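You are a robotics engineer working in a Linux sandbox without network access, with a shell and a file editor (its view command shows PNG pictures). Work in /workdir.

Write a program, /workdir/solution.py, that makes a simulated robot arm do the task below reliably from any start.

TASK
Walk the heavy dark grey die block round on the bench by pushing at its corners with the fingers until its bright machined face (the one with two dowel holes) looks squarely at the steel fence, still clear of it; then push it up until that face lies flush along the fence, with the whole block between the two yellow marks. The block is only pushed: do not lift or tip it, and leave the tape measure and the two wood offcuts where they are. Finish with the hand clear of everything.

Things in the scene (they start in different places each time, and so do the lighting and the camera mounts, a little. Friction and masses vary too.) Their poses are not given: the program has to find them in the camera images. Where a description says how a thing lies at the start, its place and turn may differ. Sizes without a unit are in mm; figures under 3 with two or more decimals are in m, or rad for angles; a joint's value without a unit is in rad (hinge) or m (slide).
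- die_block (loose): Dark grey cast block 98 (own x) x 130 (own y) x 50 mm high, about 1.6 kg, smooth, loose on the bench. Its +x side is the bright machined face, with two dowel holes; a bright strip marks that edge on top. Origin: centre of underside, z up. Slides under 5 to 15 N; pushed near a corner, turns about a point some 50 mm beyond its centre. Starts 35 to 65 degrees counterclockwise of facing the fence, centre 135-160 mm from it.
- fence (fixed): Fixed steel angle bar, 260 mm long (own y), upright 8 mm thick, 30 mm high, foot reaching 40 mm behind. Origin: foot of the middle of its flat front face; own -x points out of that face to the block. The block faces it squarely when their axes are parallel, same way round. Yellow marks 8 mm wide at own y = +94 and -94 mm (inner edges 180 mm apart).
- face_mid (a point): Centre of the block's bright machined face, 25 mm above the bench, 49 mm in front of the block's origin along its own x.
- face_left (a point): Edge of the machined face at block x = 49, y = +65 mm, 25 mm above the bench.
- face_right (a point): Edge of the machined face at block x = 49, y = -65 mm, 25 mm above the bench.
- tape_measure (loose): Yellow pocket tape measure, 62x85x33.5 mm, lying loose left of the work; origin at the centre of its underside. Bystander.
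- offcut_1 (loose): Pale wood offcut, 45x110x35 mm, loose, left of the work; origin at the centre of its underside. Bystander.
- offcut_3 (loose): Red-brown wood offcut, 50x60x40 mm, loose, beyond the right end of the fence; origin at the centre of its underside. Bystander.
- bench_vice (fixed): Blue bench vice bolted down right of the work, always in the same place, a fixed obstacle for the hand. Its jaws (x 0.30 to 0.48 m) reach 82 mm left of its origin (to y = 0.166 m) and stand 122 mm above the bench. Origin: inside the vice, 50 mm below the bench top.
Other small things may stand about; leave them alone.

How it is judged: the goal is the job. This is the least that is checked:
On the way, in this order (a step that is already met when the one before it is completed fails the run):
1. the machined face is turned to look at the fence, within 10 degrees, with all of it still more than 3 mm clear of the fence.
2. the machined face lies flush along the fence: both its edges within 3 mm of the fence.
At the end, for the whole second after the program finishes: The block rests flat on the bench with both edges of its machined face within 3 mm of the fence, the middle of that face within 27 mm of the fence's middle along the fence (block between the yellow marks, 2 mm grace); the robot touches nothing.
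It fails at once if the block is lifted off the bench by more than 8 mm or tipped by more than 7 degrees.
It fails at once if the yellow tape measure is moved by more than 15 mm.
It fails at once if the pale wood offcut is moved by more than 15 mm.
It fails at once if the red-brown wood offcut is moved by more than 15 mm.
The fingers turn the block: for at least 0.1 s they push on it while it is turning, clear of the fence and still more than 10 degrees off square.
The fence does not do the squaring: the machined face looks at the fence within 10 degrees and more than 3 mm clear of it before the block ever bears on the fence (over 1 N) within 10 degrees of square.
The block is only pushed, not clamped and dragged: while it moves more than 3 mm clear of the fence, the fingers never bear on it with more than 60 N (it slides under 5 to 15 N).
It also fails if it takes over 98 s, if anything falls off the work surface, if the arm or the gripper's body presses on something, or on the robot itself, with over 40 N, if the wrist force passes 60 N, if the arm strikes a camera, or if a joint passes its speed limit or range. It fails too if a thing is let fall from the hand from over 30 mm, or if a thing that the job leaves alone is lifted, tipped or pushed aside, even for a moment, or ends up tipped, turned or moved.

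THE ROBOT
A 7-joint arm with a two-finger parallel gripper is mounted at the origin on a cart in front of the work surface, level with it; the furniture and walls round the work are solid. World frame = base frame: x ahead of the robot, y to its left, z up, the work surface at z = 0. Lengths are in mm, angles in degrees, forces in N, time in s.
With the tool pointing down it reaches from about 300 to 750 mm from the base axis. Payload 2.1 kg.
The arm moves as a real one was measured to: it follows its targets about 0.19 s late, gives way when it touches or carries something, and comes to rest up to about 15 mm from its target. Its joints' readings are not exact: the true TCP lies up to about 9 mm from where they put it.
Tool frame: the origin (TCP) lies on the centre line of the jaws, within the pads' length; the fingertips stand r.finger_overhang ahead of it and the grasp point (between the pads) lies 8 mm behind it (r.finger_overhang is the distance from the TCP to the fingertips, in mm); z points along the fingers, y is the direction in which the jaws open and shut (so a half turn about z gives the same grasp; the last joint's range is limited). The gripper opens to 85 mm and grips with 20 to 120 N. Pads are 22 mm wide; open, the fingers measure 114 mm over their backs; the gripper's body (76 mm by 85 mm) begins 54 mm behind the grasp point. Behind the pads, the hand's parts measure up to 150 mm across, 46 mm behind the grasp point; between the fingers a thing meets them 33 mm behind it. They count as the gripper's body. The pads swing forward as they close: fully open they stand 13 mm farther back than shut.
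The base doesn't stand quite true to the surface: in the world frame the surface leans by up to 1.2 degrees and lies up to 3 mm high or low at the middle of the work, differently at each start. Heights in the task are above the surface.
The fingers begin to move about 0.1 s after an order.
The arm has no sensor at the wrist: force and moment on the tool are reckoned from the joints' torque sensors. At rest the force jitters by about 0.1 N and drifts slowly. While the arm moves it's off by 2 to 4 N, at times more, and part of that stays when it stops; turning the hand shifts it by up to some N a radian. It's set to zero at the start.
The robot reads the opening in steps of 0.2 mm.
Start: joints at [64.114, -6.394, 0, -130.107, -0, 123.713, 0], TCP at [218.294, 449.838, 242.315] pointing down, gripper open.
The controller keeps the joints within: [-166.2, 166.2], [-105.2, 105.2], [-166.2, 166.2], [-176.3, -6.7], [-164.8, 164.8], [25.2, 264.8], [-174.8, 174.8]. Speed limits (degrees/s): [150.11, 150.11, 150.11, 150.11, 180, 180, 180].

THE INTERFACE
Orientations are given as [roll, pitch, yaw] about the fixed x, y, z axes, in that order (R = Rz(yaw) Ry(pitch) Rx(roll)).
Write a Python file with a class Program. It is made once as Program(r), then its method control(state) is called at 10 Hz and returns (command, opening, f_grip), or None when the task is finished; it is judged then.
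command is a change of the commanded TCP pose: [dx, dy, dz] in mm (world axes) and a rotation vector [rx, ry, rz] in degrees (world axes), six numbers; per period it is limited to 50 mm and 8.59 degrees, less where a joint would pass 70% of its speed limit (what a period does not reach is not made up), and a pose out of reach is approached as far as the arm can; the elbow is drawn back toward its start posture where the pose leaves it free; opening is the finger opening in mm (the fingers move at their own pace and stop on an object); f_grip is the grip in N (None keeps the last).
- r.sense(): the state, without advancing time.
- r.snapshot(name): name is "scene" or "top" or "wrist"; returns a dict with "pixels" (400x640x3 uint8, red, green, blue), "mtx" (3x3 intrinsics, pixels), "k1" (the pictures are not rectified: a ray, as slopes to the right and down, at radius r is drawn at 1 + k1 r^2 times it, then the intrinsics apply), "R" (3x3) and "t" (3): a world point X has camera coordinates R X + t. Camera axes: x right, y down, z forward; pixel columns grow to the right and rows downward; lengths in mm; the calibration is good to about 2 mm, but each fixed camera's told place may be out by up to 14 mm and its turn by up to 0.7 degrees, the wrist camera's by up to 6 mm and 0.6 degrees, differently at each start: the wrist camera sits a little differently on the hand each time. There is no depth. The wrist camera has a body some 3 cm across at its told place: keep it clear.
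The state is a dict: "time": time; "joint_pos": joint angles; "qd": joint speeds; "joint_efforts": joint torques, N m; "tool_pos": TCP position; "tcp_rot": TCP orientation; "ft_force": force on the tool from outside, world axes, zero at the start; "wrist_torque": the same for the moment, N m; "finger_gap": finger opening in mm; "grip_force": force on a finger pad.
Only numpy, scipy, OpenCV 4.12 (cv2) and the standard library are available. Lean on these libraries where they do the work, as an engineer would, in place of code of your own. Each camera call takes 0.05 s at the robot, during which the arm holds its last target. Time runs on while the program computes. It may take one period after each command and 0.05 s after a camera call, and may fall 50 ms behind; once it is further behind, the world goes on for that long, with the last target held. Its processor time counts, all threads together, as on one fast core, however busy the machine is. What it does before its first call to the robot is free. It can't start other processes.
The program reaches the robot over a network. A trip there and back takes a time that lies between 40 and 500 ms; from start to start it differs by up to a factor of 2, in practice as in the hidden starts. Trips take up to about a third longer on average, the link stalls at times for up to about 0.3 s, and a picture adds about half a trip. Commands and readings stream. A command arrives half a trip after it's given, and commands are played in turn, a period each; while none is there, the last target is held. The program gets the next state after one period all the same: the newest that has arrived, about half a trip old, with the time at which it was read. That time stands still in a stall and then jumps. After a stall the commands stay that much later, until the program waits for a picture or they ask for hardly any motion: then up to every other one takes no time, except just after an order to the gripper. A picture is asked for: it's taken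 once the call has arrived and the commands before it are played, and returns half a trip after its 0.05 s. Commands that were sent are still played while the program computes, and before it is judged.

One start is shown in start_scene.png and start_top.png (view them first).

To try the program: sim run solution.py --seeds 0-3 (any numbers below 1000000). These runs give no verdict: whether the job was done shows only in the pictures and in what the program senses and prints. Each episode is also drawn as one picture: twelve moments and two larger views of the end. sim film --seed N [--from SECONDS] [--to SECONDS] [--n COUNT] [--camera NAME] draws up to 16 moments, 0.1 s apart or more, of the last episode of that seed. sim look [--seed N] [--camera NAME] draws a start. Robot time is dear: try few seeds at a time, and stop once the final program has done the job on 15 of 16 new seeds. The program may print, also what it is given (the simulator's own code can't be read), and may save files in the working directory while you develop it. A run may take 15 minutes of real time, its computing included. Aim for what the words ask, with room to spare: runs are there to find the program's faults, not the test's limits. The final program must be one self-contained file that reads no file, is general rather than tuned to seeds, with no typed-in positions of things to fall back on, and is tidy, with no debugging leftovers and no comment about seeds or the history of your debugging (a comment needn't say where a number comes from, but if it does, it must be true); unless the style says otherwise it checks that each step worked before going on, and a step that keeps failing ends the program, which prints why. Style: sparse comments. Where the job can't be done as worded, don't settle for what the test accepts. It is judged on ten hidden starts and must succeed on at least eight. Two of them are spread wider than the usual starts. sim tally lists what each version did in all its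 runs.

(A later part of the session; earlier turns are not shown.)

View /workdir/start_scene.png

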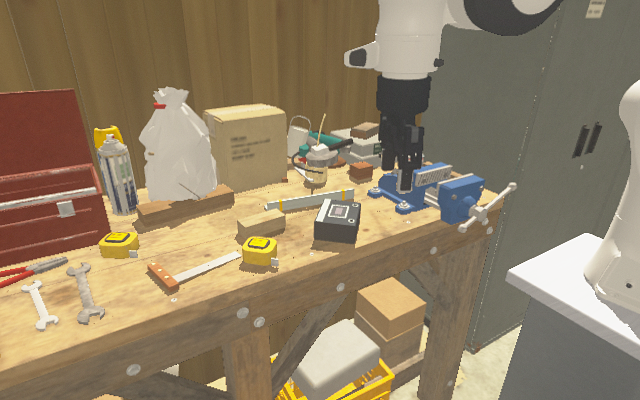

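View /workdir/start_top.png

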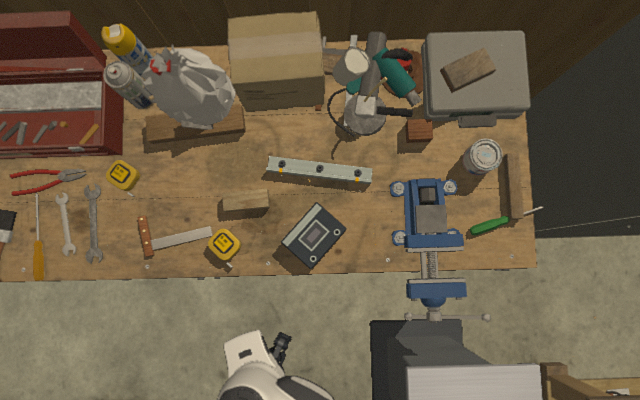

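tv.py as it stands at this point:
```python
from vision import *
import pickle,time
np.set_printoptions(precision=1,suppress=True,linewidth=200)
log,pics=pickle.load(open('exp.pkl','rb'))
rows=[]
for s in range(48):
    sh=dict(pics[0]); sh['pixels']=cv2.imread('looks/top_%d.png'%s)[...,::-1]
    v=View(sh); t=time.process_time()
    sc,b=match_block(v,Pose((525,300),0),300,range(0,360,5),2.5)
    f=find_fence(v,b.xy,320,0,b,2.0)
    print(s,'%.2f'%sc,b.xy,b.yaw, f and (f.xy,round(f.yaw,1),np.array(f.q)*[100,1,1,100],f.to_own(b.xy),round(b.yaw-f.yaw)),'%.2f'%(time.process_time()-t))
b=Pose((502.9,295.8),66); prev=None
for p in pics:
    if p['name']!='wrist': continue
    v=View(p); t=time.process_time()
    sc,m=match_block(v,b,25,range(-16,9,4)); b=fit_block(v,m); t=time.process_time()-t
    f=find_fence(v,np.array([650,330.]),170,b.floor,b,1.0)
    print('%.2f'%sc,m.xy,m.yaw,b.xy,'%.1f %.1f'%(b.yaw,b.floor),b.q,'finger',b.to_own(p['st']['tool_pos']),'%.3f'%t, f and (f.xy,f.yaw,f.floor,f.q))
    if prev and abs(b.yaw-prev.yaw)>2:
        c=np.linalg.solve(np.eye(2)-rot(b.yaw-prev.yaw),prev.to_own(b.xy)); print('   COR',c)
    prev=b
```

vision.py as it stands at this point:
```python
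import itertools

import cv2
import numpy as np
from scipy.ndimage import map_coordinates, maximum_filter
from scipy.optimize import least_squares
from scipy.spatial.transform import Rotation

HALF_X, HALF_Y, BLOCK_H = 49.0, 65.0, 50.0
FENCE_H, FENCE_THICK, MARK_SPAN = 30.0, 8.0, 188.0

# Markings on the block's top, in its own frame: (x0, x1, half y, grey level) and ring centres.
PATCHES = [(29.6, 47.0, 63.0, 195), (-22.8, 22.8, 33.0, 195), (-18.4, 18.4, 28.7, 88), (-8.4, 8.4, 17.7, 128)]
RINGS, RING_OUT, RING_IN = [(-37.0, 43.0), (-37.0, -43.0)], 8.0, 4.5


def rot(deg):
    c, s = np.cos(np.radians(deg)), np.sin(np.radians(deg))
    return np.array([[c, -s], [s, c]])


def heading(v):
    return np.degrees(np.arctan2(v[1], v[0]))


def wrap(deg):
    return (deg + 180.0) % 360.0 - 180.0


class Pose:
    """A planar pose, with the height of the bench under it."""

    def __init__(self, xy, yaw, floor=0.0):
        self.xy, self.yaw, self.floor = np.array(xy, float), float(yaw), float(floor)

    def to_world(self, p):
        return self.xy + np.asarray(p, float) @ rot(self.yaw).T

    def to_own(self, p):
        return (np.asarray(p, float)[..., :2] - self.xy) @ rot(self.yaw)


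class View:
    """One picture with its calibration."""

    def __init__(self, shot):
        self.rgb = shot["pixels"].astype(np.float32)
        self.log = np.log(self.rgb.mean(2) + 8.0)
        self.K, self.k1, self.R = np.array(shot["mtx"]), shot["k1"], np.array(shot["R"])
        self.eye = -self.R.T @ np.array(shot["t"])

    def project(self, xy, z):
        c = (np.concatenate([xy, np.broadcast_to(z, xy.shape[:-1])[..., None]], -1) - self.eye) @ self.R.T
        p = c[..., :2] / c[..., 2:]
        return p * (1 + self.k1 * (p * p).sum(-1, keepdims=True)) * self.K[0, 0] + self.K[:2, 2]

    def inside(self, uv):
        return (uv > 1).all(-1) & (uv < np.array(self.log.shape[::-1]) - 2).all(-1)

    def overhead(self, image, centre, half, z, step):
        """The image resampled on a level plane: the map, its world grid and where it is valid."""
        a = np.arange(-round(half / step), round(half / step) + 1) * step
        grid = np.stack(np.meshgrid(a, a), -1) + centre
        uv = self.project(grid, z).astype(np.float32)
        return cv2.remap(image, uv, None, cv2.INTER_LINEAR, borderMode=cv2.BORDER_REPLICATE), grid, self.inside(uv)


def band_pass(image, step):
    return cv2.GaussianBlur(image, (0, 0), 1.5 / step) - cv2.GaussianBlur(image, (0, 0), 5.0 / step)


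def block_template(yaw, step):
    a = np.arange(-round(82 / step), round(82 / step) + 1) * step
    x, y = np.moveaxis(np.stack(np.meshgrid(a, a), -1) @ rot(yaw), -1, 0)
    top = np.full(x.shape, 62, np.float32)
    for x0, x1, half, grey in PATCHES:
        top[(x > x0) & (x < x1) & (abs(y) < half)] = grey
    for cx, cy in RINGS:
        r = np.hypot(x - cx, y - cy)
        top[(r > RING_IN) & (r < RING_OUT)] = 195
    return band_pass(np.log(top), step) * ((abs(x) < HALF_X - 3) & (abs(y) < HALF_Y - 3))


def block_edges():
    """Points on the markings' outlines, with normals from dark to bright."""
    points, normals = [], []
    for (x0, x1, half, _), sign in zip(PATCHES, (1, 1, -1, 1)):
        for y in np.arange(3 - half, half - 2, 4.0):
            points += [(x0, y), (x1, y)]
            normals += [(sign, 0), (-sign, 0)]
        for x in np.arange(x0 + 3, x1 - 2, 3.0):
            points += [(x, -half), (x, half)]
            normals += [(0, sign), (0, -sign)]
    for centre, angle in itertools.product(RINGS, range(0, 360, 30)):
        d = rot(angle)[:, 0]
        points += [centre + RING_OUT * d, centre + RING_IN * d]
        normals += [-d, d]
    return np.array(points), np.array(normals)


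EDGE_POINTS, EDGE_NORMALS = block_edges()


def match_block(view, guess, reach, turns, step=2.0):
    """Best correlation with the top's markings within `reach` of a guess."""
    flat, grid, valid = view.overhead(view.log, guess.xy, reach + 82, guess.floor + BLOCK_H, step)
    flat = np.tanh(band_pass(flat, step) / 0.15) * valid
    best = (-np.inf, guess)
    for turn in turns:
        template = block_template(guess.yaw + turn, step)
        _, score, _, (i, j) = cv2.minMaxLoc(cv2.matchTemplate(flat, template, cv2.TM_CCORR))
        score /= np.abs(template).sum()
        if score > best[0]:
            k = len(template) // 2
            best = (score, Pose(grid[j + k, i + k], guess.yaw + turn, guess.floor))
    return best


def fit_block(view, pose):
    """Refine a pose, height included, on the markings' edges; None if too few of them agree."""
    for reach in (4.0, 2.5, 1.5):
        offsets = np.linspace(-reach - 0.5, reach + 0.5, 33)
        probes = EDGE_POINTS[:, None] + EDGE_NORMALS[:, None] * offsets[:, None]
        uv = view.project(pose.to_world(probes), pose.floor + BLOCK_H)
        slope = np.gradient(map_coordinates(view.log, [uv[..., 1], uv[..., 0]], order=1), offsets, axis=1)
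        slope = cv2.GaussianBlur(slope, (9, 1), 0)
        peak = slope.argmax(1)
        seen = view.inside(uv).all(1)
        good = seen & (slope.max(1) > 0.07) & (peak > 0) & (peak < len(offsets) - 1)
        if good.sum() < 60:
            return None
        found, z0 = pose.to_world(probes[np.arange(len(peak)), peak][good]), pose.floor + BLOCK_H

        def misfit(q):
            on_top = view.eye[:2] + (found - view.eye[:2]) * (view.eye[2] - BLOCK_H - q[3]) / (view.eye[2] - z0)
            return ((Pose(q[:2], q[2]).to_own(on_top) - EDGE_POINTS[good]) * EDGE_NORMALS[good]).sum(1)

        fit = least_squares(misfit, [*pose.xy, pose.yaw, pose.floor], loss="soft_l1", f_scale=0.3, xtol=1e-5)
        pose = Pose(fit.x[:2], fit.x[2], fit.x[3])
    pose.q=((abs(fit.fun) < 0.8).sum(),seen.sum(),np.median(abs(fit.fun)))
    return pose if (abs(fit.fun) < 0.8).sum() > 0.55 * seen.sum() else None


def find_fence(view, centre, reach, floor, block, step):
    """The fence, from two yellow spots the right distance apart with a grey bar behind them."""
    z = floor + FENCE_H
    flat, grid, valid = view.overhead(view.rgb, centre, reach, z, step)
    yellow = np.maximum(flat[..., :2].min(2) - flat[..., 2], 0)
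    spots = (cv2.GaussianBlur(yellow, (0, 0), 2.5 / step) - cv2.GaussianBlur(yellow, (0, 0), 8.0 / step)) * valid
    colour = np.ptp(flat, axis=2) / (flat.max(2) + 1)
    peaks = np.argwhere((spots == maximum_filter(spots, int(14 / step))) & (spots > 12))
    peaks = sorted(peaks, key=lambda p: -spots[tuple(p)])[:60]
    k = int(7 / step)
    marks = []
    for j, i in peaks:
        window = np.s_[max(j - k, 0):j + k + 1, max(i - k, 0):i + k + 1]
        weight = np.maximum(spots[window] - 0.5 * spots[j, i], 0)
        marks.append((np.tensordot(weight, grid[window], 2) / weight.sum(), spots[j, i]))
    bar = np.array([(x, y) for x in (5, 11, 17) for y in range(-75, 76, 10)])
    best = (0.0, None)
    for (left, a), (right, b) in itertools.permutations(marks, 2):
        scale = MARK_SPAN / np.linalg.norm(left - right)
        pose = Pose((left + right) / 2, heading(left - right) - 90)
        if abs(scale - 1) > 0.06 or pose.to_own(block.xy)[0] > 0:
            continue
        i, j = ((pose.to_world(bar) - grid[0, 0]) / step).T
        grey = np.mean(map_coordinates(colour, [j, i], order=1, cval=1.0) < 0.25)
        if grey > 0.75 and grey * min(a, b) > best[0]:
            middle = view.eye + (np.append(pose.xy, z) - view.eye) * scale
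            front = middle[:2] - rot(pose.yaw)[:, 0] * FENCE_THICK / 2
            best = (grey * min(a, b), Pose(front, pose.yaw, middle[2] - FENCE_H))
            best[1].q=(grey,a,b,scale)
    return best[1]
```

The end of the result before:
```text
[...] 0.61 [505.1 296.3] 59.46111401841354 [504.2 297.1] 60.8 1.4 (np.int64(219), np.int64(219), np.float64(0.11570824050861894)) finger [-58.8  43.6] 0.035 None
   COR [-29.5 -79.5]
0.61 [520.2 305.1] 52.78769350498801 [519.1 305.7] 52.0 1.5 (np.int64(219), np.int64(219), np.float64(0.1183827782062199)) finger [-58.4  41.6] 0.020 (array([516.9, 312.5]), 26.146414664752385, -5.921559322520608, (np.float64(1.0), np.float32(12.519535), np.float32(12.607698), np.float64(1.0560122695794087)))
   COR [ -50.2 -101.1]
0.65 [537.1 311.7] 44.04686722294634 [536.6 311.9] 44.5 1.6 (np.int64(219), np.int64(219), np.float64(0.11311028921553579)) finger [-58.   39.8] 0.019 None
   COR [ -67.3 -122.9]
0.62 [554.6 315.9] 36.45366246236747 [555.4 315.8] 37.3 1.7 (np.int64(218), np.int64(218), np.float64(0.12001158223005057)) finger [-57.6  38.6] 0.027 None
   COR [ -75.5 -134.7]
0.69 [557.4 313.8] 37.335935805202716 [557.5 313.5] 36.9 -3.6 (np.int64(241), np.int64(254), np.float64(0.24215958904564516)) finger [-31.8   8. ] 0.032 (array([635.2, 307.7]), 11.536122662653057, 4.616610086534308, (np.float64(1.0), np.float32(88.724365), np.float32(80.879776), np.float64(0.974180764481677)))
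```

```bash
cd /workdir; python3 -c "
import cv2,numpy as np
ims=[cv2.resize(cv2.imread('looks/top_%d.png'%s)[135:285,190:430],None,fx=1.33,fy=1.33,interpolation=cv2.INTER_CUBIC) for s in range(48)]
for s,i in enumerate(ims): cv2.putText(i,str(s),(3,14),0,.5,(0,0,255),2)
cv2.imwrite('m.png',np.vstack([np.hstack(ims[i:i+6]) for i in range(0,48,6)]))"
```

View /workdir/m.png

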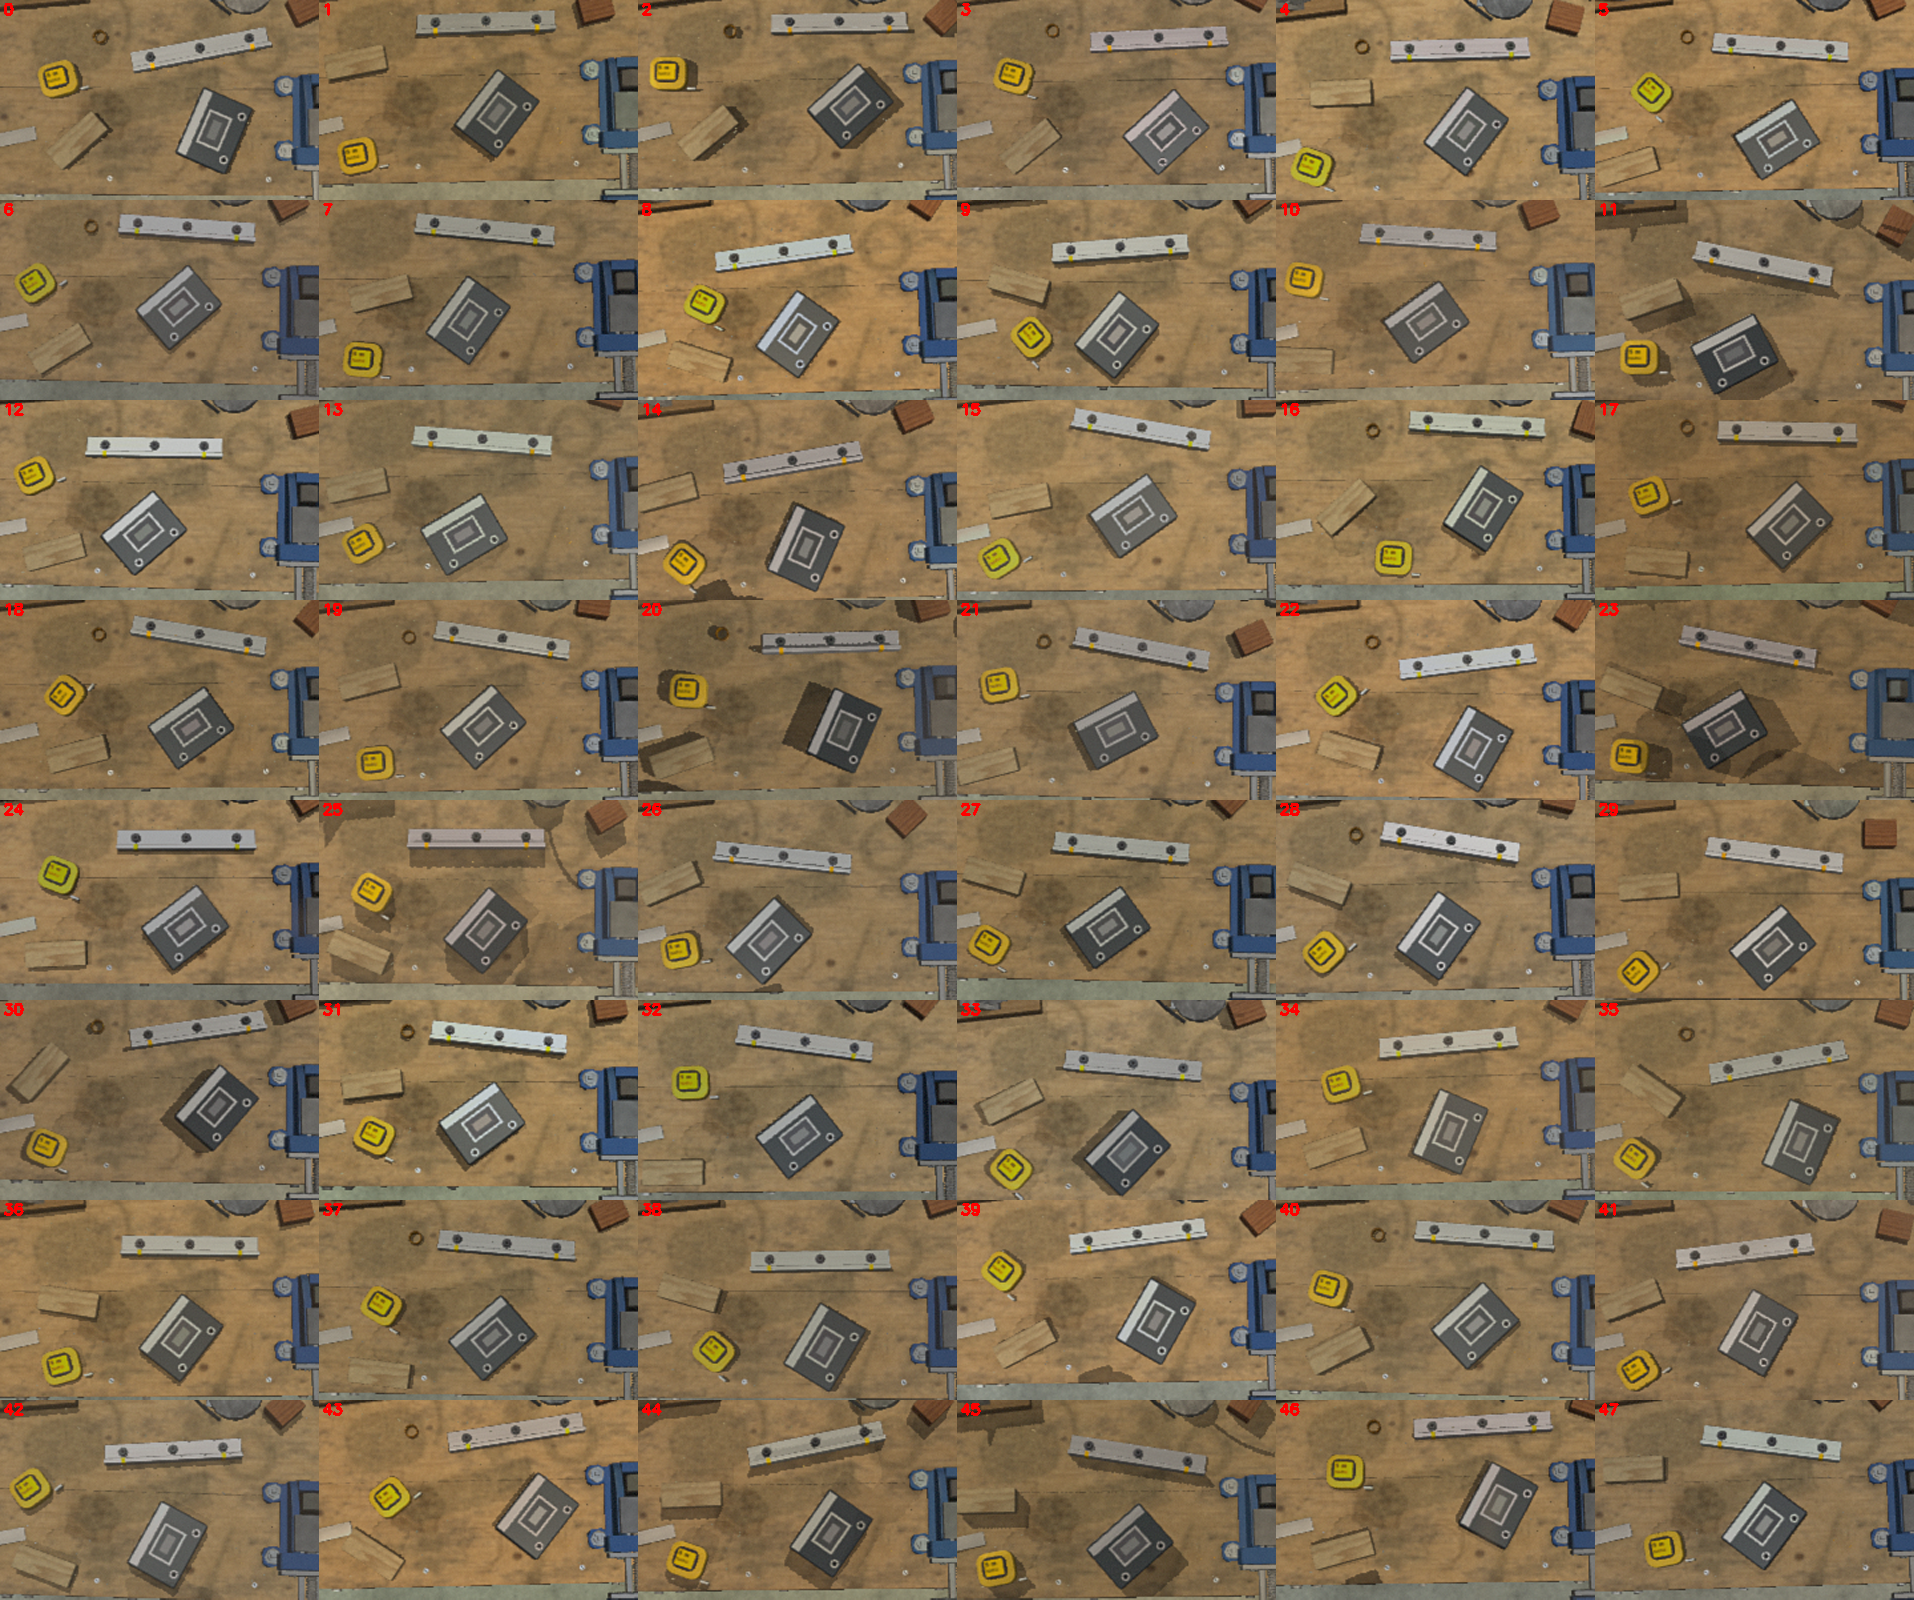

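```bash
cd /workdir; python3 - <<'E'
v=open('vision.py').read()
v=v.replace("""    pose.q=((abs(fit.fun) < 0.8).sum(),seen.sum(),np.median(abs(fit.fun)))\n""","").replace("            best[1].q=(grey,a,b,scale)\n","")
v=v.replace("[(29.6, 47.0, 63.0, 195), (-22.8, 22.8, 33.0, 195), (-18.4, 18.4, 28.7, 88), (-8.4, 8.4, 17.7, 128)]","[(29.0, 46.1, 61.8, 195), (-22.4, 22.4, 32.4, 195), (-18.0, 18.0, 28.1, 88), (-8.2, 8.2, 17.3, 128)]")
v=v.replace("[(-37.0, 43.0), (-37.0, -43.0)], 8.0, 4.5","[(-36.3, 42.2), (-36.3, -42.2)], 7.9, 4.4")
v='"""Turn the die block square by pushing at its corners, then push it flush against the fence."""\n'+v
v=v.replace('''FENCE_H, FENCE_THICK, MARK_SPAN = 30.0, 8.0, 188.0
''','''FENCE_H, FENCE_THICK, MARK_SPAN = 30.0, 8.0, 188.0
VICE_X, VICE_Y = 480.0, 166.0

PUSH_Z, HOVER_Z, SURVEY_Z = 35.0, 90.0, 190.0  # TCP above the bench
STANDOFF = 13.0
SHUT_REACH, OPEN_REACH = 15.0, 11.0  # from the TCP to the side of the fingers
SPREAD = 60.0
MAX_FORCE, MAX_LEAD = 35.0, 50.0
MAX_SLANT = 25.0
TIME_LIMIT = 92.0
''')
v+='''

class Setback(Exception):
    """A step did not work out and may be tried again."""


class Corner:
    """A push site in the block's frame, and the point about which a push there turns the block."""

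    def __init__(self, point, inward, pivot):
        self.point, self.inward, self.pivot = (np.array(a, float) for a in (point, inward, pivot))
        self.along = rot(90) @ self.inward
        self.sense = -np.sign(self.point @ self.along)

    def turned(self, block, angle):
        return Pose(block.to_world(self.pivot - rot(angle) @ self.pivot), block.yaw + angle, block.floor)


# The two rear sites turn the block opposite ways; the side one turns it clockwise and walks it to the right.
REAR_LEFT = Corner((-HALF_X, 50), (1, 0), (0, -50))
REAR_RIGHT = Corner((-HALF_X, -50), (1, 0), (0, 50))
SIDE_LEFT = Corner((35, HALF_Y), (0, -1), (-65, 0))


def hand_rotation(yaw, lean):
    return Rotation.from_euler("x", -lean, degrees=True) * Rotation.from_euler("xz", [180, yaw], degrees=True)


def hand_yaw(gaze, xy):
    """The yaw that puts the wrist camera on the `gaze` side of the fingers, as far as the last joint allows."""
    return min(180.0 + wrap(gaze), heading(xy) + 168.0)


def vice_lean(xy):
    """How far the hand must lean to the left for its knuckles to clear the vice's jaws."""
    shortfall = VICE_Y + 90.0 - xy[1] if xy[0] < VICE_X + 45.0 else 0.0
    return float(np.clip(np.degrees(shortfall / 95.0), 0.0, 16.0))


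class Program:
    def __init__(self, r):
        self.r = r
        self.state = r.sense()
        self.tcp = np.array(self.state["tool_pos"], float)
        self.target, self.yaw, self.lean = self.tcp.copy(), float(self.state["tcp_rot"][2]), 0.0
        self.opening = 85.0
        self.camera_shift = np.zeros(3)
        self.block = self.fence = self.contact = None

        view = View(r.snapshot("wrist"))
        tool = Rotation.from_euler("xyz", self.state["tcp_rot"], degrees=True).as_matrix()
        self.mount_turn, self.mount_place = view.R @ tool, tool.T @ (view.eye - self.tcp)
        self.script = self.run()

    def control(self, state):
        self.state = state
        command = next(self.script, None)
        return None if command is None else (command, self.opening, 40.0)

    # Motion

    def move(self, goal, speed, yaw=None, lean=None, settle=0.0):
        start = np.array([*self.target, self.yaw, self.lean])
        span = np.array([*goal, self.yaw if yaw is None else yaw, self.lean if lean is None else lean]) - start
        ticks = int(np.ceil(10 * max(np.linalg.norm(span[:3]) / speed, np.abs(span[3:]).max() / 50.0, 0.2)))
        for u in np.arange(1, ticks + 1) / ticks:
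            *place, yaw, lean = start + span * u * u * (3 - 2 * u)
            turn = hand_rotation(yaw, lean) * hand_rotation(self.yaw, self.lean).inv()
            command = [*(place - self.target), *turn.as_rotvec(degrees=True)]
            self.target, self.yaw, self.lean = np.array(place), yaw, lean
            yield command
        for _ in range(round(10 * settle)):
            yield [0.0] * 6

    def set_down(self, site, gaze, opening):
        """Lower the fingers beside the block, at a point given in its frame."""
        self.opening = opening
        xy, floor = self.block.to_world(site), self.block.floor
        yield from self.move([*xy, floor + HOVER_Z], 130, hand_yaw(gaze, xy), vice_lean(xy), settle=0.6)
        for _ in range(3):
            before = self.block
            self.look(reach=25)
            # The block has not moved, so any change is camera error that the fence's pose shares.
            self.fence.xy += self.block.xy - before.xy
            miss = self.block.to_world(site) - self.tcp[:2]
            dbg('hover miss', miss, 'z', self.tcp[2] - self.block.floor, 'shift', self.block.xy - before.xy)
            if np.linalg.norm(miss) < 3.5:
                break
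            yield from self.move(self.target + [*miss, 0], 40, settle=0.4)
        self.contact = np.zeros(2)
        height = self.block.floor + PUSH_Z - 4.0 * opening / SPREAD
        unloaded = np.array(self.state["ft_force"])
        yield from self.move([*self.target[:2], height], 55, settle=0.4)
        self.look()
        self.unloaded = np.array(self.state["ft_force"])
        dbg('down', self.block.to_own(self.tcp) - site, self.tcp[2] - height, self.unloaded - unloaded)
        if self.tcp[2] > height + 12 or self.unloaded[2] - unloaded[2] > 6:
            raise Setback("the fingers came down on something")

    def shove(self, step, expected, yaw=None):
        """Advance the fingers by one step and look again; returns how far the block went."""
        if self.state["time"] > TIME_LIMIT - 5:
            raise Setback("time is running out")
        before = self.block
        sag = np.clip(before.floor + PUSH_Z - 4.0 * self.opening / SPREAD - self.tcp[2], -6, 6)
        self.contact = step / np.linalg.norm(step)
        yield from self.move(self.target + [*step, 0.4 * sag], 30, yaw, vice_lean(self.tcp), settle=0.3)
        self.look(expected)
        force = np.linalg.norm(self.state["ft_force"] - self.unloaded)
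        dbg('  step', step, 'pose', self.placing(), 'finger', self.block.to_own(self.tcp), 'lead', self.target - self.tcp, 'F %.1f z %.1f' % (force, self.tcp[2] - self.block.floor), 'COR', cor(before, self.block))
        if force > MAX_FORCE or np.linalg.norm(self.target - self.tcp) > MAX_LEAD:
            raise Setback("the block does not give way")
        return np.linalg.norm(self.block.xy - before.xy) + abs(wrap(self.block.yaw - before.yaw))

    def lift_off(self):
        if self.contact is not None:
            xy = self.tcp[:2] - 14 * self.contact
            self.contact = None
            yield from self.move([*xy, self.target[2]], 50, settle=0.1)
            yield from self.move([*xy, self.block.floor + HOVER_Z + 5], 90, settle=0.2)

    # Seeing

    def wrist_view(self):
        view = View(self.r.snapshot("wrist"))
        self.state = self.r.sense()
        self.tool = view.R.T @ self.mount_turn
        self.tcp = view.eye - self.tool @ self.mount_place
        view.eye = view.eye + self.tool @ self.camera_shift
        keep(view, self)
        return view

    def look(self, expected=None, reach=20):
        guess = expected or self.block
        for wider in (1, 2):
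            view = self.wrist_view()
            rough = match_block(view, guess, reach * wider, range(-12 * wider, 12 * wider + 1, 4))
            block = fit_block(view, rough)
            if block:
                self.block = block
                return view
        raise Setback("the wrist camera does not find the block")

    def placing(self, block=None):
        """The block against the fence: gap at the nearer edge of its face, offset to the left, and turn."""
        block = block or self.block
        edges = self.fence.to_own(block.to_world([(HALF_X, HALF_Y), (HALF_X, -HALF_Y)]))
        return np.array([-edges[:, 0].max(), edges[:, 1].mean(), wrap(block.yaw - self.fence.yaw)])

    def locate(self):
        view = View(self.r.snapshot("top"))
        rough = match_block(view, Pose(view.eye[:2], 0), 380, range(0, 360, 6), 2.5)
        self.fence = find_fence(view, rough.xy, 320, 0.0, rough, 2.0)
        if self.fence is None:
            raise Setback("the top camera does not find the block and the fence")
        self.block, self.fence.floor = rough, 0.0

    def rise_over_fence(self, yaw=None):
        self.opening = 85.0
        xy = self.fence.to_world((-98, 0))
        yaw = hand_yaw(self.fence.yaw, xy) if yaw is None else yaw
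        yield from self.move([*xy, SURVEY_Z], 150, yaw, 0.0, settle=0.6)

    def survey(self):
        """Measure the block and the fence in one wrist picture."""
        yield from self.rise_over_fence()
        view = self.look(reach=35)
        fence = find_fence(view, self.fence.xy, 140, self.block.floor, self.block, 1.0)
        if fence is None:
            raise Setback("the wrist camera does not find the fence")
        self.fence = fence
        dbg('survey', self.block.xy, self.block.floor, fence.xy, fence.yaw, fence.floor, self.placing())

    def calibrate(self):
        """Find the block and the fence; two views a quarter turn apart show how far off the wrist camera sits."""
        self.locate()
        yield from self.rise_over_fence(yaw=80.0)
        self.look(reach=35)
        first, first_tool = self.block.xy, self.tool[:2, :2]
        yield from self.survey()
        shift = np.linalg.solve(first_tool - self.tool[:2, :2], self.block.xy - first)
        dbg('camera shift', shift)
        if np.linalg.norm(shift) > 15:
            raise Setback("the two wrist views disagree")
        self.camera_shift[:2] += shift
        for pose in (self.block, self.fence):
            pose.xy += self.tool[:2, :2] @ shift

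    # The job

    def turn(self, corner, remaining):
        """Push at a corner with shut fingers until `remaining()` degrees are used up."""
        site = corner.point - corner.inward * SHUT_REACH
        gaze = heading(corner.inward) + 40 * corner.sense
        yield from self.set_down(site - corner.inward * STANDOFF, self.block.yaw + gaze, 0.0)
        touching = False
        for _ in range(20):
            if remaining() < 2.0:
                return
            finger = self.block.to_own(self.tcp)
            slip = (finger - site) @ corner.along
            if abs(slip) > 13:
                raise Setback("the fingers slid off the corner")
            if self.placing()[0] < 6:
                raise Setback("the block is too near the fence to turn")
            if touching:
                expected = corner.turned(self.block, corner.sense * min(10.0, 0.9 * remaining()))
                outward = max(-corner.sense * slip - 3, 0)
                goal = expected.to_world(finger + corner.sense * corner.along * outward)
            else:
                expected = self.block
                depth = max((site - finger) @ corner.inward, 0) + 7
                goal = expected.to_world(finger + corner.inward * depth - corner.along * slip)
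            went = yield from self.shove(goal - self.tcp[:2], expected, hand_yaw(expected.yaw + gaze, goal))
            touching = touching or went > 2.0
        raise Setback("the block turns too slowly")

    def offset_when_square(self, block):
        return self.placing(REAR_LEFT.turned(block, -self.placing(block)[2]))[1]

    def side_turn_left(self):
        """Degrees of side push after which the rear push would leave the block square and centred."""
        most = max(self.placing()[2] - 12, 0)
        angles = np.arange(0, most, 1.0)
        return next((a for a in angles if self.offset_when_square(SIDE_LEFT.turned(self.block, -a)) < 5), most)

    def walk_across(self):
        if self.offset_when_square(self.block) > 16 and self.side_turn_left() > 4:
            yield from self.turn(SIDE_LEFT, self.side_turn_left)

    def square_up(self):
        angle = self.placing()[2]
        if abs(angle) > 4:
            corner = REAR_LEFT if angle > 0 else REAR_RIGHT
            yield from self.turn(corner, lambda: -corner.sense * self.placing()[2])
        if abs(self.placing()[2]) > 5:
            raise Setback("the block is not square")

    def push_home(self):
        """Push the rear face with spread fingers, steering for the fence's middle, until the fence stops it."""
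        site = np.array([-HALF_X - OPEN_REACH, 0])
        yield from self.set_down(site - [STANDOFF, 0], self.fence.yaw, SPREAD)
        touching, pressed = False, 0.0
        for _ in range(16):
            gap, offset, angle = self.placing()
            yaw = self.yaw
            if touching:
                slant = np.clip(-heading((max(gap - 5, 15), offset)), -MAX_SLANT, MAX_SLANT) if gap > 4 else 0.0
                step = rot(self.fence.yaw + slant)[:, 0] * np.clip(gap, 8, 18)
                expected = Pose(self.block.xy + step / 2, self.block.yaw, self.block.floor)
                yaw = hand_yaw(self.yaw - 180 - np.clip(0.5 * angle, -2, 2), self.tcp)
            else:
                short = site - self.block.to_own(self.tcp)
                step, expected = rot(self.block.yaw) @ [max(short[0], 0) + 8, short[1]], self.block
            went = yield from self.shove(step, expected, yaw)
            touching = touching or went > 2.0 or self.block.to_own(self.tcp)[0] > site[0] - 3
            pressed = pressed + np.linalg.norm(step) if touching and went < 1.5 else 0.0
            if pressed > 7 and self.placing()[0] < 5:
                self.contact = rot(self.block.yaw)[:, 0]
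                return
        raise Setback("the block does not reach the fence")

    def seat(self):
        yield from self.push_home()
        yield from self.lift_off()
        yield from self.survey()
        gap, offset, angle = self.placing()
        far_gap = gap + 2 * HALF_Y * abs(np.sin(np.radians(angle)))
        if far_gap > 2.5 or abs(offset) > 24:
            raise Setback(f"the face is up to {far_gap:.1f} mm from the fence and {offset:.1f} mm off its middle")
        print(f"Done: the face is within {max(far_gap, 0):.1f} mm of the fence, {offset:.1f} mm off its middle.")

    def attempt(self, step, tries):
        for n in range(tries):
            try:
                if n and step != self.calibrate:
                    yield from self.survey()
                yield from step()
                yield from self.lift_off()
                return True
            except Setback as why:
                print(f"{step.__name__}: {why}")
                yield from self.lift_off()
            if self.state["time"] > TIME_LIMIT - 14:
                break
        return False

    def run(self):
        # Without the side push the last push can still steer the block, so that one may fail.
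        for step, tries, needed in ((self.calibrate, 3, True), (self.walk_across, 1, False),
                                    (self.square_up, 3, True), (self.seat, 2, True)):
            if not (yield from self.attempt(step, tries)) and needed:
                print(f"Stopped: {step.__name__} did not work.")
                return
'''
v=v.replace('''            best = (score, Pose(grid[j + k, i + k], guess.yaw + turn, guess.floor))
    return best
''','''            best = (score, Pose(grid[j + k, i + k], guess.yaw + turn, guess.floor))
    return best[1]
''')
open('dev.py','w').write(v+'''

# DEBUG
import os, time
np.set_printoptions(precision=1, suppress=True, linewidth=200)
NOW = [0, 'shots/%d' % (time.time() * 10 % 1e6), 0]
def dbg(*a): print('%5.1f' % NOW[0], *[('%.1f' % x if isinstance(x, float) else x) for x in a])
def cor(a, b): return np.linalg.solve(np.eye(2) - rot(b.yaw - a.yaw), a.to_own(b.xy)) if abs(b.yaw - a.yaw) > 2 else ''
def keep(view, p):
    import pickle
    if not NOW[2]: os.makedirs(NOW[1], exist_ok=True); print(NOW[1])
    NOW[0] = p.state['time']; NOW[2] += 1
    pickle.dump((view.rgb.astype('u1'), view.K, view.k1, view.R, view.eye, p.tcp, p.tool, p.state), open('%s/%02d.pkl' % (NOW[1], NOW[2]), 'wb'))
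''')
E
sim run dev.py --seeds 0-1
```

```text
seed 0: ran (49.13 s, 0.23 s of it while the program computed)
  peaks (forces smoothed over 0.04 s; joint_speed as a share of its limit): {'wrist_N': 12.51, 'joint_speed': 0.45}
  printed:
    shots/208422
      7.4 survey [499.9 286.4] 0.3 [635.2 307.1] 11.6 4.1 [55.3 47.3 55.5]
      7.4 camera shift [-5.2  2.1]
      9.9 hover miss [-0.9  5.4] z 86.4 shift [-0.9  2.8]
     10.9 hover miss [1. 3.] z 86.5 shift [0.1 0. ]
     12.7 down [-2.6 -1.8] -0.5 [-0.8  1.2  0.1]
     14.0   step [17.8 -4.5] pose [56.6 47.6 55.8] finger [35.9 78.8] lead [ 5.9  3.1 -1.2] F 1.3 z 36.3 COR 
     15.0   step [ 6.1 -3.5] pose [55.8 46.7 55. ] finger [35.7 78.6] lead [10.2 -0.6 -1.7] F 2.8 z 36.3 COR 
     15.9   step [ 6.2 -3.4] pose [52.8 41.5 52. ] finger [35.1 78.3] lead [ 9.3 -3.2 -2.1] F 3.4 z 36.4 COR [-87.9  23. ]
     17.4   step [22.   2.6] pose [46.5 26.2 40.8] finger [35.5 78.4] lead [ 7.4 -3.7 -2.4] F 2.7 z 36.1 COR [-60.2   3.3]
     21.7 hover miss [ 1.1 -0.4] z 85.0 shift [0.7 1.3]
     23.7 down [-5.8  1.7] -0.9 [-0.7 -1.2  0.4]
     25.4   step [17.1 19.4] pose [46.8 26.2 40.1] finger [-62.9  50.9] lead [8.9 5.2 0.2] F 3.7 z 35.0 COR 
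     26.4   step [5.1 4.9] pose [46.5 25.9 39.7] finger [-62.8  50.6] lead [13.3  9.6  0.5] F 4.4 z 34.6 COR 
     27.5   step [4.8 5.1] pose [42.3 24.5 36.8] finger [-62.5  49.5] lead [12.9  9.5  0.9] F 3.4 z 34.4 COR [-53.2 -87.7]
     29.0   step [ 5.1 19.8] pose [37.7 19.3 24.9] finger [-62.3  49.7] lead [9.  7.  1.1] F 2.5 z 34.2 COR [-12.8 -54.1]
     30.4   step [ 9.1 18.3] pose [37.7 12.  13.3] finger [-62.3  49.7] lead [7.4 5.5 1.3] F 2.6 z 34.1 COR [ -5.3 -46.1]
     31.8   step [12.7 16.1] pose [40.5  3.4  2.4] finger [-62.3  49.9] lead [7.3 4.7 1.4] F 4.1 z 34.2 COR [ -2.2 -43.2]
     32.7   step [3.1 3.1] pose [41.2  1.6  0.3] finger [-62.4  50.1] lead [7.7 4.8 1.7] F 3.7 z 34.2 COR [ -3.4 -44.5]
     36.0 hover miss [-0.9 -1.9] z 84.5 shift [0.7 0.1]
     37.8 down [-6. -1.] -1.0 [ 0.9 -0.4  0.6]
     39.4   step [26.2  6.4] pose [40.7  1.1 -0.5] finger [-60.7   1.7] lead [13.8  1.1 -0.3] F 5.3 z 31.4 COR 
     40.8   step [17.7  3.1] pose [23.1  1.6 -0.3] finger [-60.7   1.6] lead [14.1  0.4 -0.4] F 5.8 z 31.4 COR 
     42.1   step [17.9  2.1] pose [ 5.3  1.  -0.1] finger [-60.7   1.6] lead [14.1 -0.1 -0.6] F 5.3 z 31.4 COR 
     43.0   step [7.9 1.1] pose [3.4 1.1 0.2] finger [-60.9   1.6] lead [20.3  1.2 -0.8] F 8.2 z 31.3 COR 
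     44.1   step [7.8 1.6] pose [3.  1.  0.3] finger [-61.1   1.5] lead [28.   3.1 -1. ] F 12.9 z 31.4 COR 
     47.7 survey [590.9 303.2] 1.9 [639.9 309.8] 11.6 4.3 [0.3 3.4 0. ]
    Done: the face is within 0.4 mm of the fence, 3.4 mm off its middle.
seed 1: ran (37.39 s, 0.19 s of it while the program computed)
  peaks (forces smoothed over 0.04 s; joint_speed as a share of its limit): {'wrist_N': 9.86, 'joint_speed': 0.4}
  printed:
    shots/208422
      6.8 survey [508.2 335.9] -0.4 [661.6 352.5] 1.2 0.7 [72.5 24.3 50.2]
      6.8 camera shift [-4.3 -3.1]
      9.1 hover miss [-3.9  3.9] z 82.5 shift [-2.5  4. ]
     10.0 hover miss [0.1 0.1] z 82.1 shift [0.1 0. ]
     11.7 down [-6.3  0.7] -1.2 [ 1.1  0.  -0. ]
     13.2   step [16.8 20.3] pose [72.8 24.8 50.3] finger [-63.   50.4] lead [7.2 8.6 0.1] F 5.3 z 35.1 COR 
     14.1   step [4.6 5.2] pose [70.3 24.6 47. ] finger [-62.7  49.6] lead [9.1 7.9 0.1] F 5.0 z 35.1 COR [-18.1 -55.4]
     15.4   step [ 5.2 19.8] pose [65.3 22.5 35.9] finger [-62.8  50. ] lead [7.8 7.  0.2] F 4.2 z 34.9 COR [ -8.6 -48.3]
     16.7   step [ 8.9 18.5] pose [63.8 18.1 24.9] finger [-62.8  50.1] lead [7.6 6.3 0.3] F 4.3 z 34.8 COR [ -3.1 -43.5]
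     18.0   step [12.3 16.5] pose [64.9 11.7 13.9] finger [-62.8  50.1] lead [7.6 5.4 0.6] F 3.1 z 34.7 COR [ -0.8 -41.7]
     19.3   step [15.3 13.8] pose [68.1  3.6  2.9] finger [-62.9  50.2] lead [7.7 4.3 0.9] F 3.8 z 34.6 COR [  0.3 -40.8]
     20.0   step [4.4 3.1] pose [69.3  1.5  0.2] finger [-63.   50.4] lead [8.2 3.9 1.1] F 3.9 z 34.5 COR [  3.2 -38.7]
     23.2 hover miss [-0.4 -1. ] z 84.7 shift [0.3 0.2]
     25.0 down [-4.9 -2.9] -0.9 [-0.1 -0.9 -0.2]
     26.5   step [25.8  3.5] pose [69.1  1.2 -0.5] finger [-60.7  -1.4] lead [13.4  3.2 -0.7] F 6.3 z 31.8 COR 
     27.9   step [18.   0.1] pose [53.2  3.6 -0.2] finger [-60.7  -1.4] lead [15.1  1.2 -0.6] F 7.2 z 31.7 COR 
     29.1   step [18. -1.] pose [35.2  4.1  0.1] finger [-60.7  -1.4] lead [15.1  0.  -0.5] F 5.9 z 31.6 COR 
     30.4   step [17.9 -2. ] pose [17.1  2.7  0.2] finger [-60.7  -1.4] lead [14.9 -0.9 -0.4] F 6.7 z 31.6 COR 
     31.6   step [16.9 -2.6] pose [0.5 0.2 0.1] finger [-60.7  -1.5] lead [15.1 -1.4 -0.4] F 7.4 z 31.5 COR 
     32.5   step [8.  0.2] pose [0.4 0.  0.1] finger [-60.8  -1.5] lead [23.1 -1.1 -0.6] F 11.8 z 31.5 COR 
     36.0 survey [616.5 350.7] -1.4 [665.7 348.6] 1.2 0.4 [ 0.1  3.  -0. ]
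    Done: the face is within 0.2 mm of the fence, 3.0 mm off its middle.
seed 0 drawn, picture: /workdir/pics/film_4_0.png
seed 1 drawn, picture: /workdir/pics/film_4_1.png
2 run
```

View /workdir/pics/film_4_0.png

```bash
cd /workdir; ls shots; sim film --seed 0 --from 12 --to 46 --n 12 --camera wrist
```

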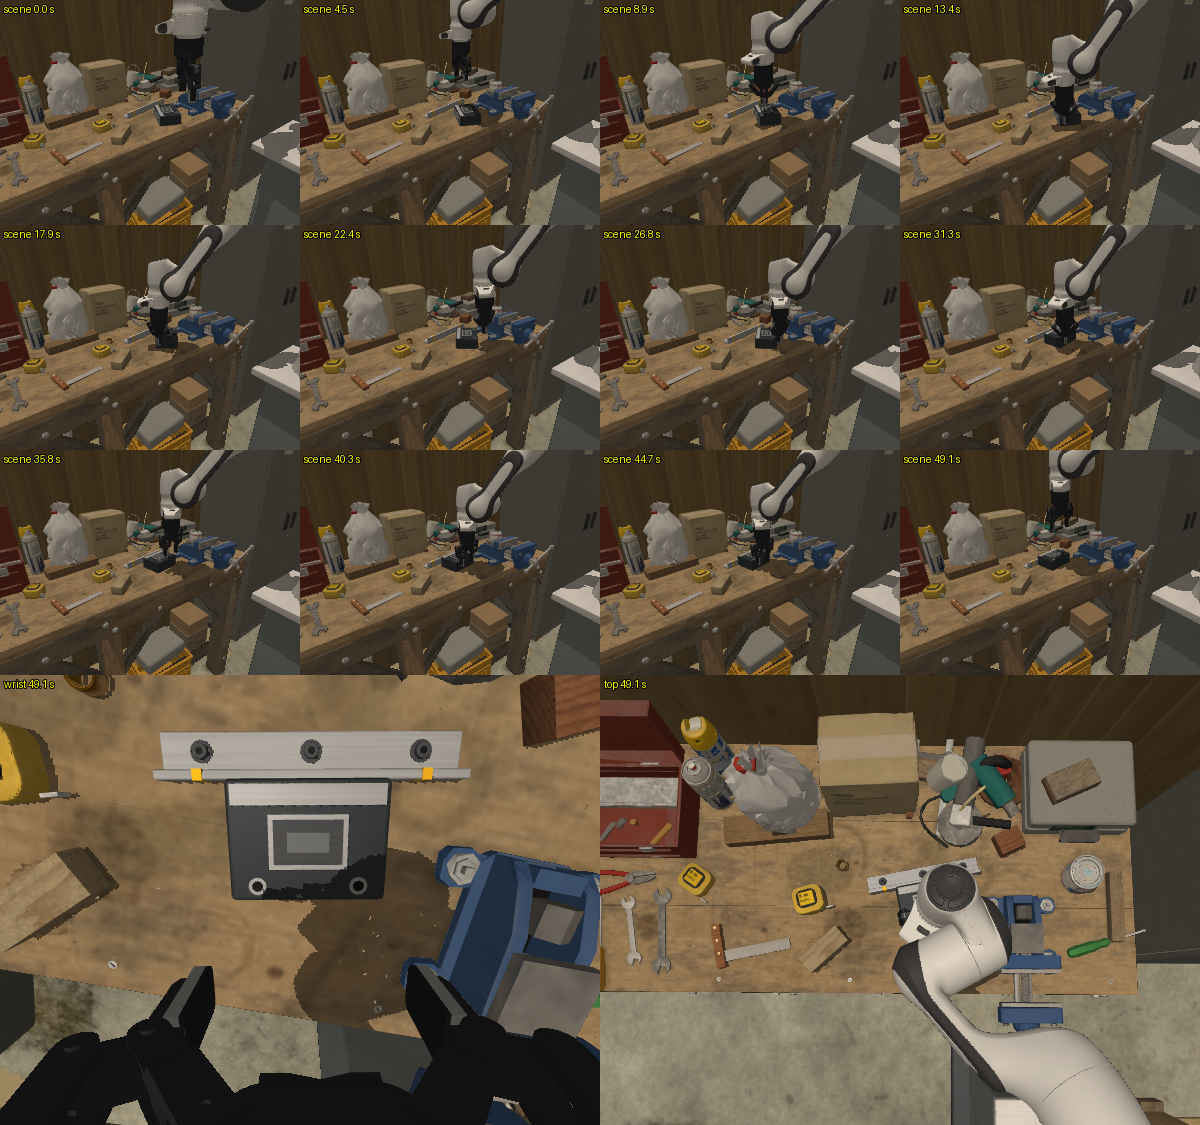

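```text
208422
picture: /workdir/pics/part_0_0.png
```

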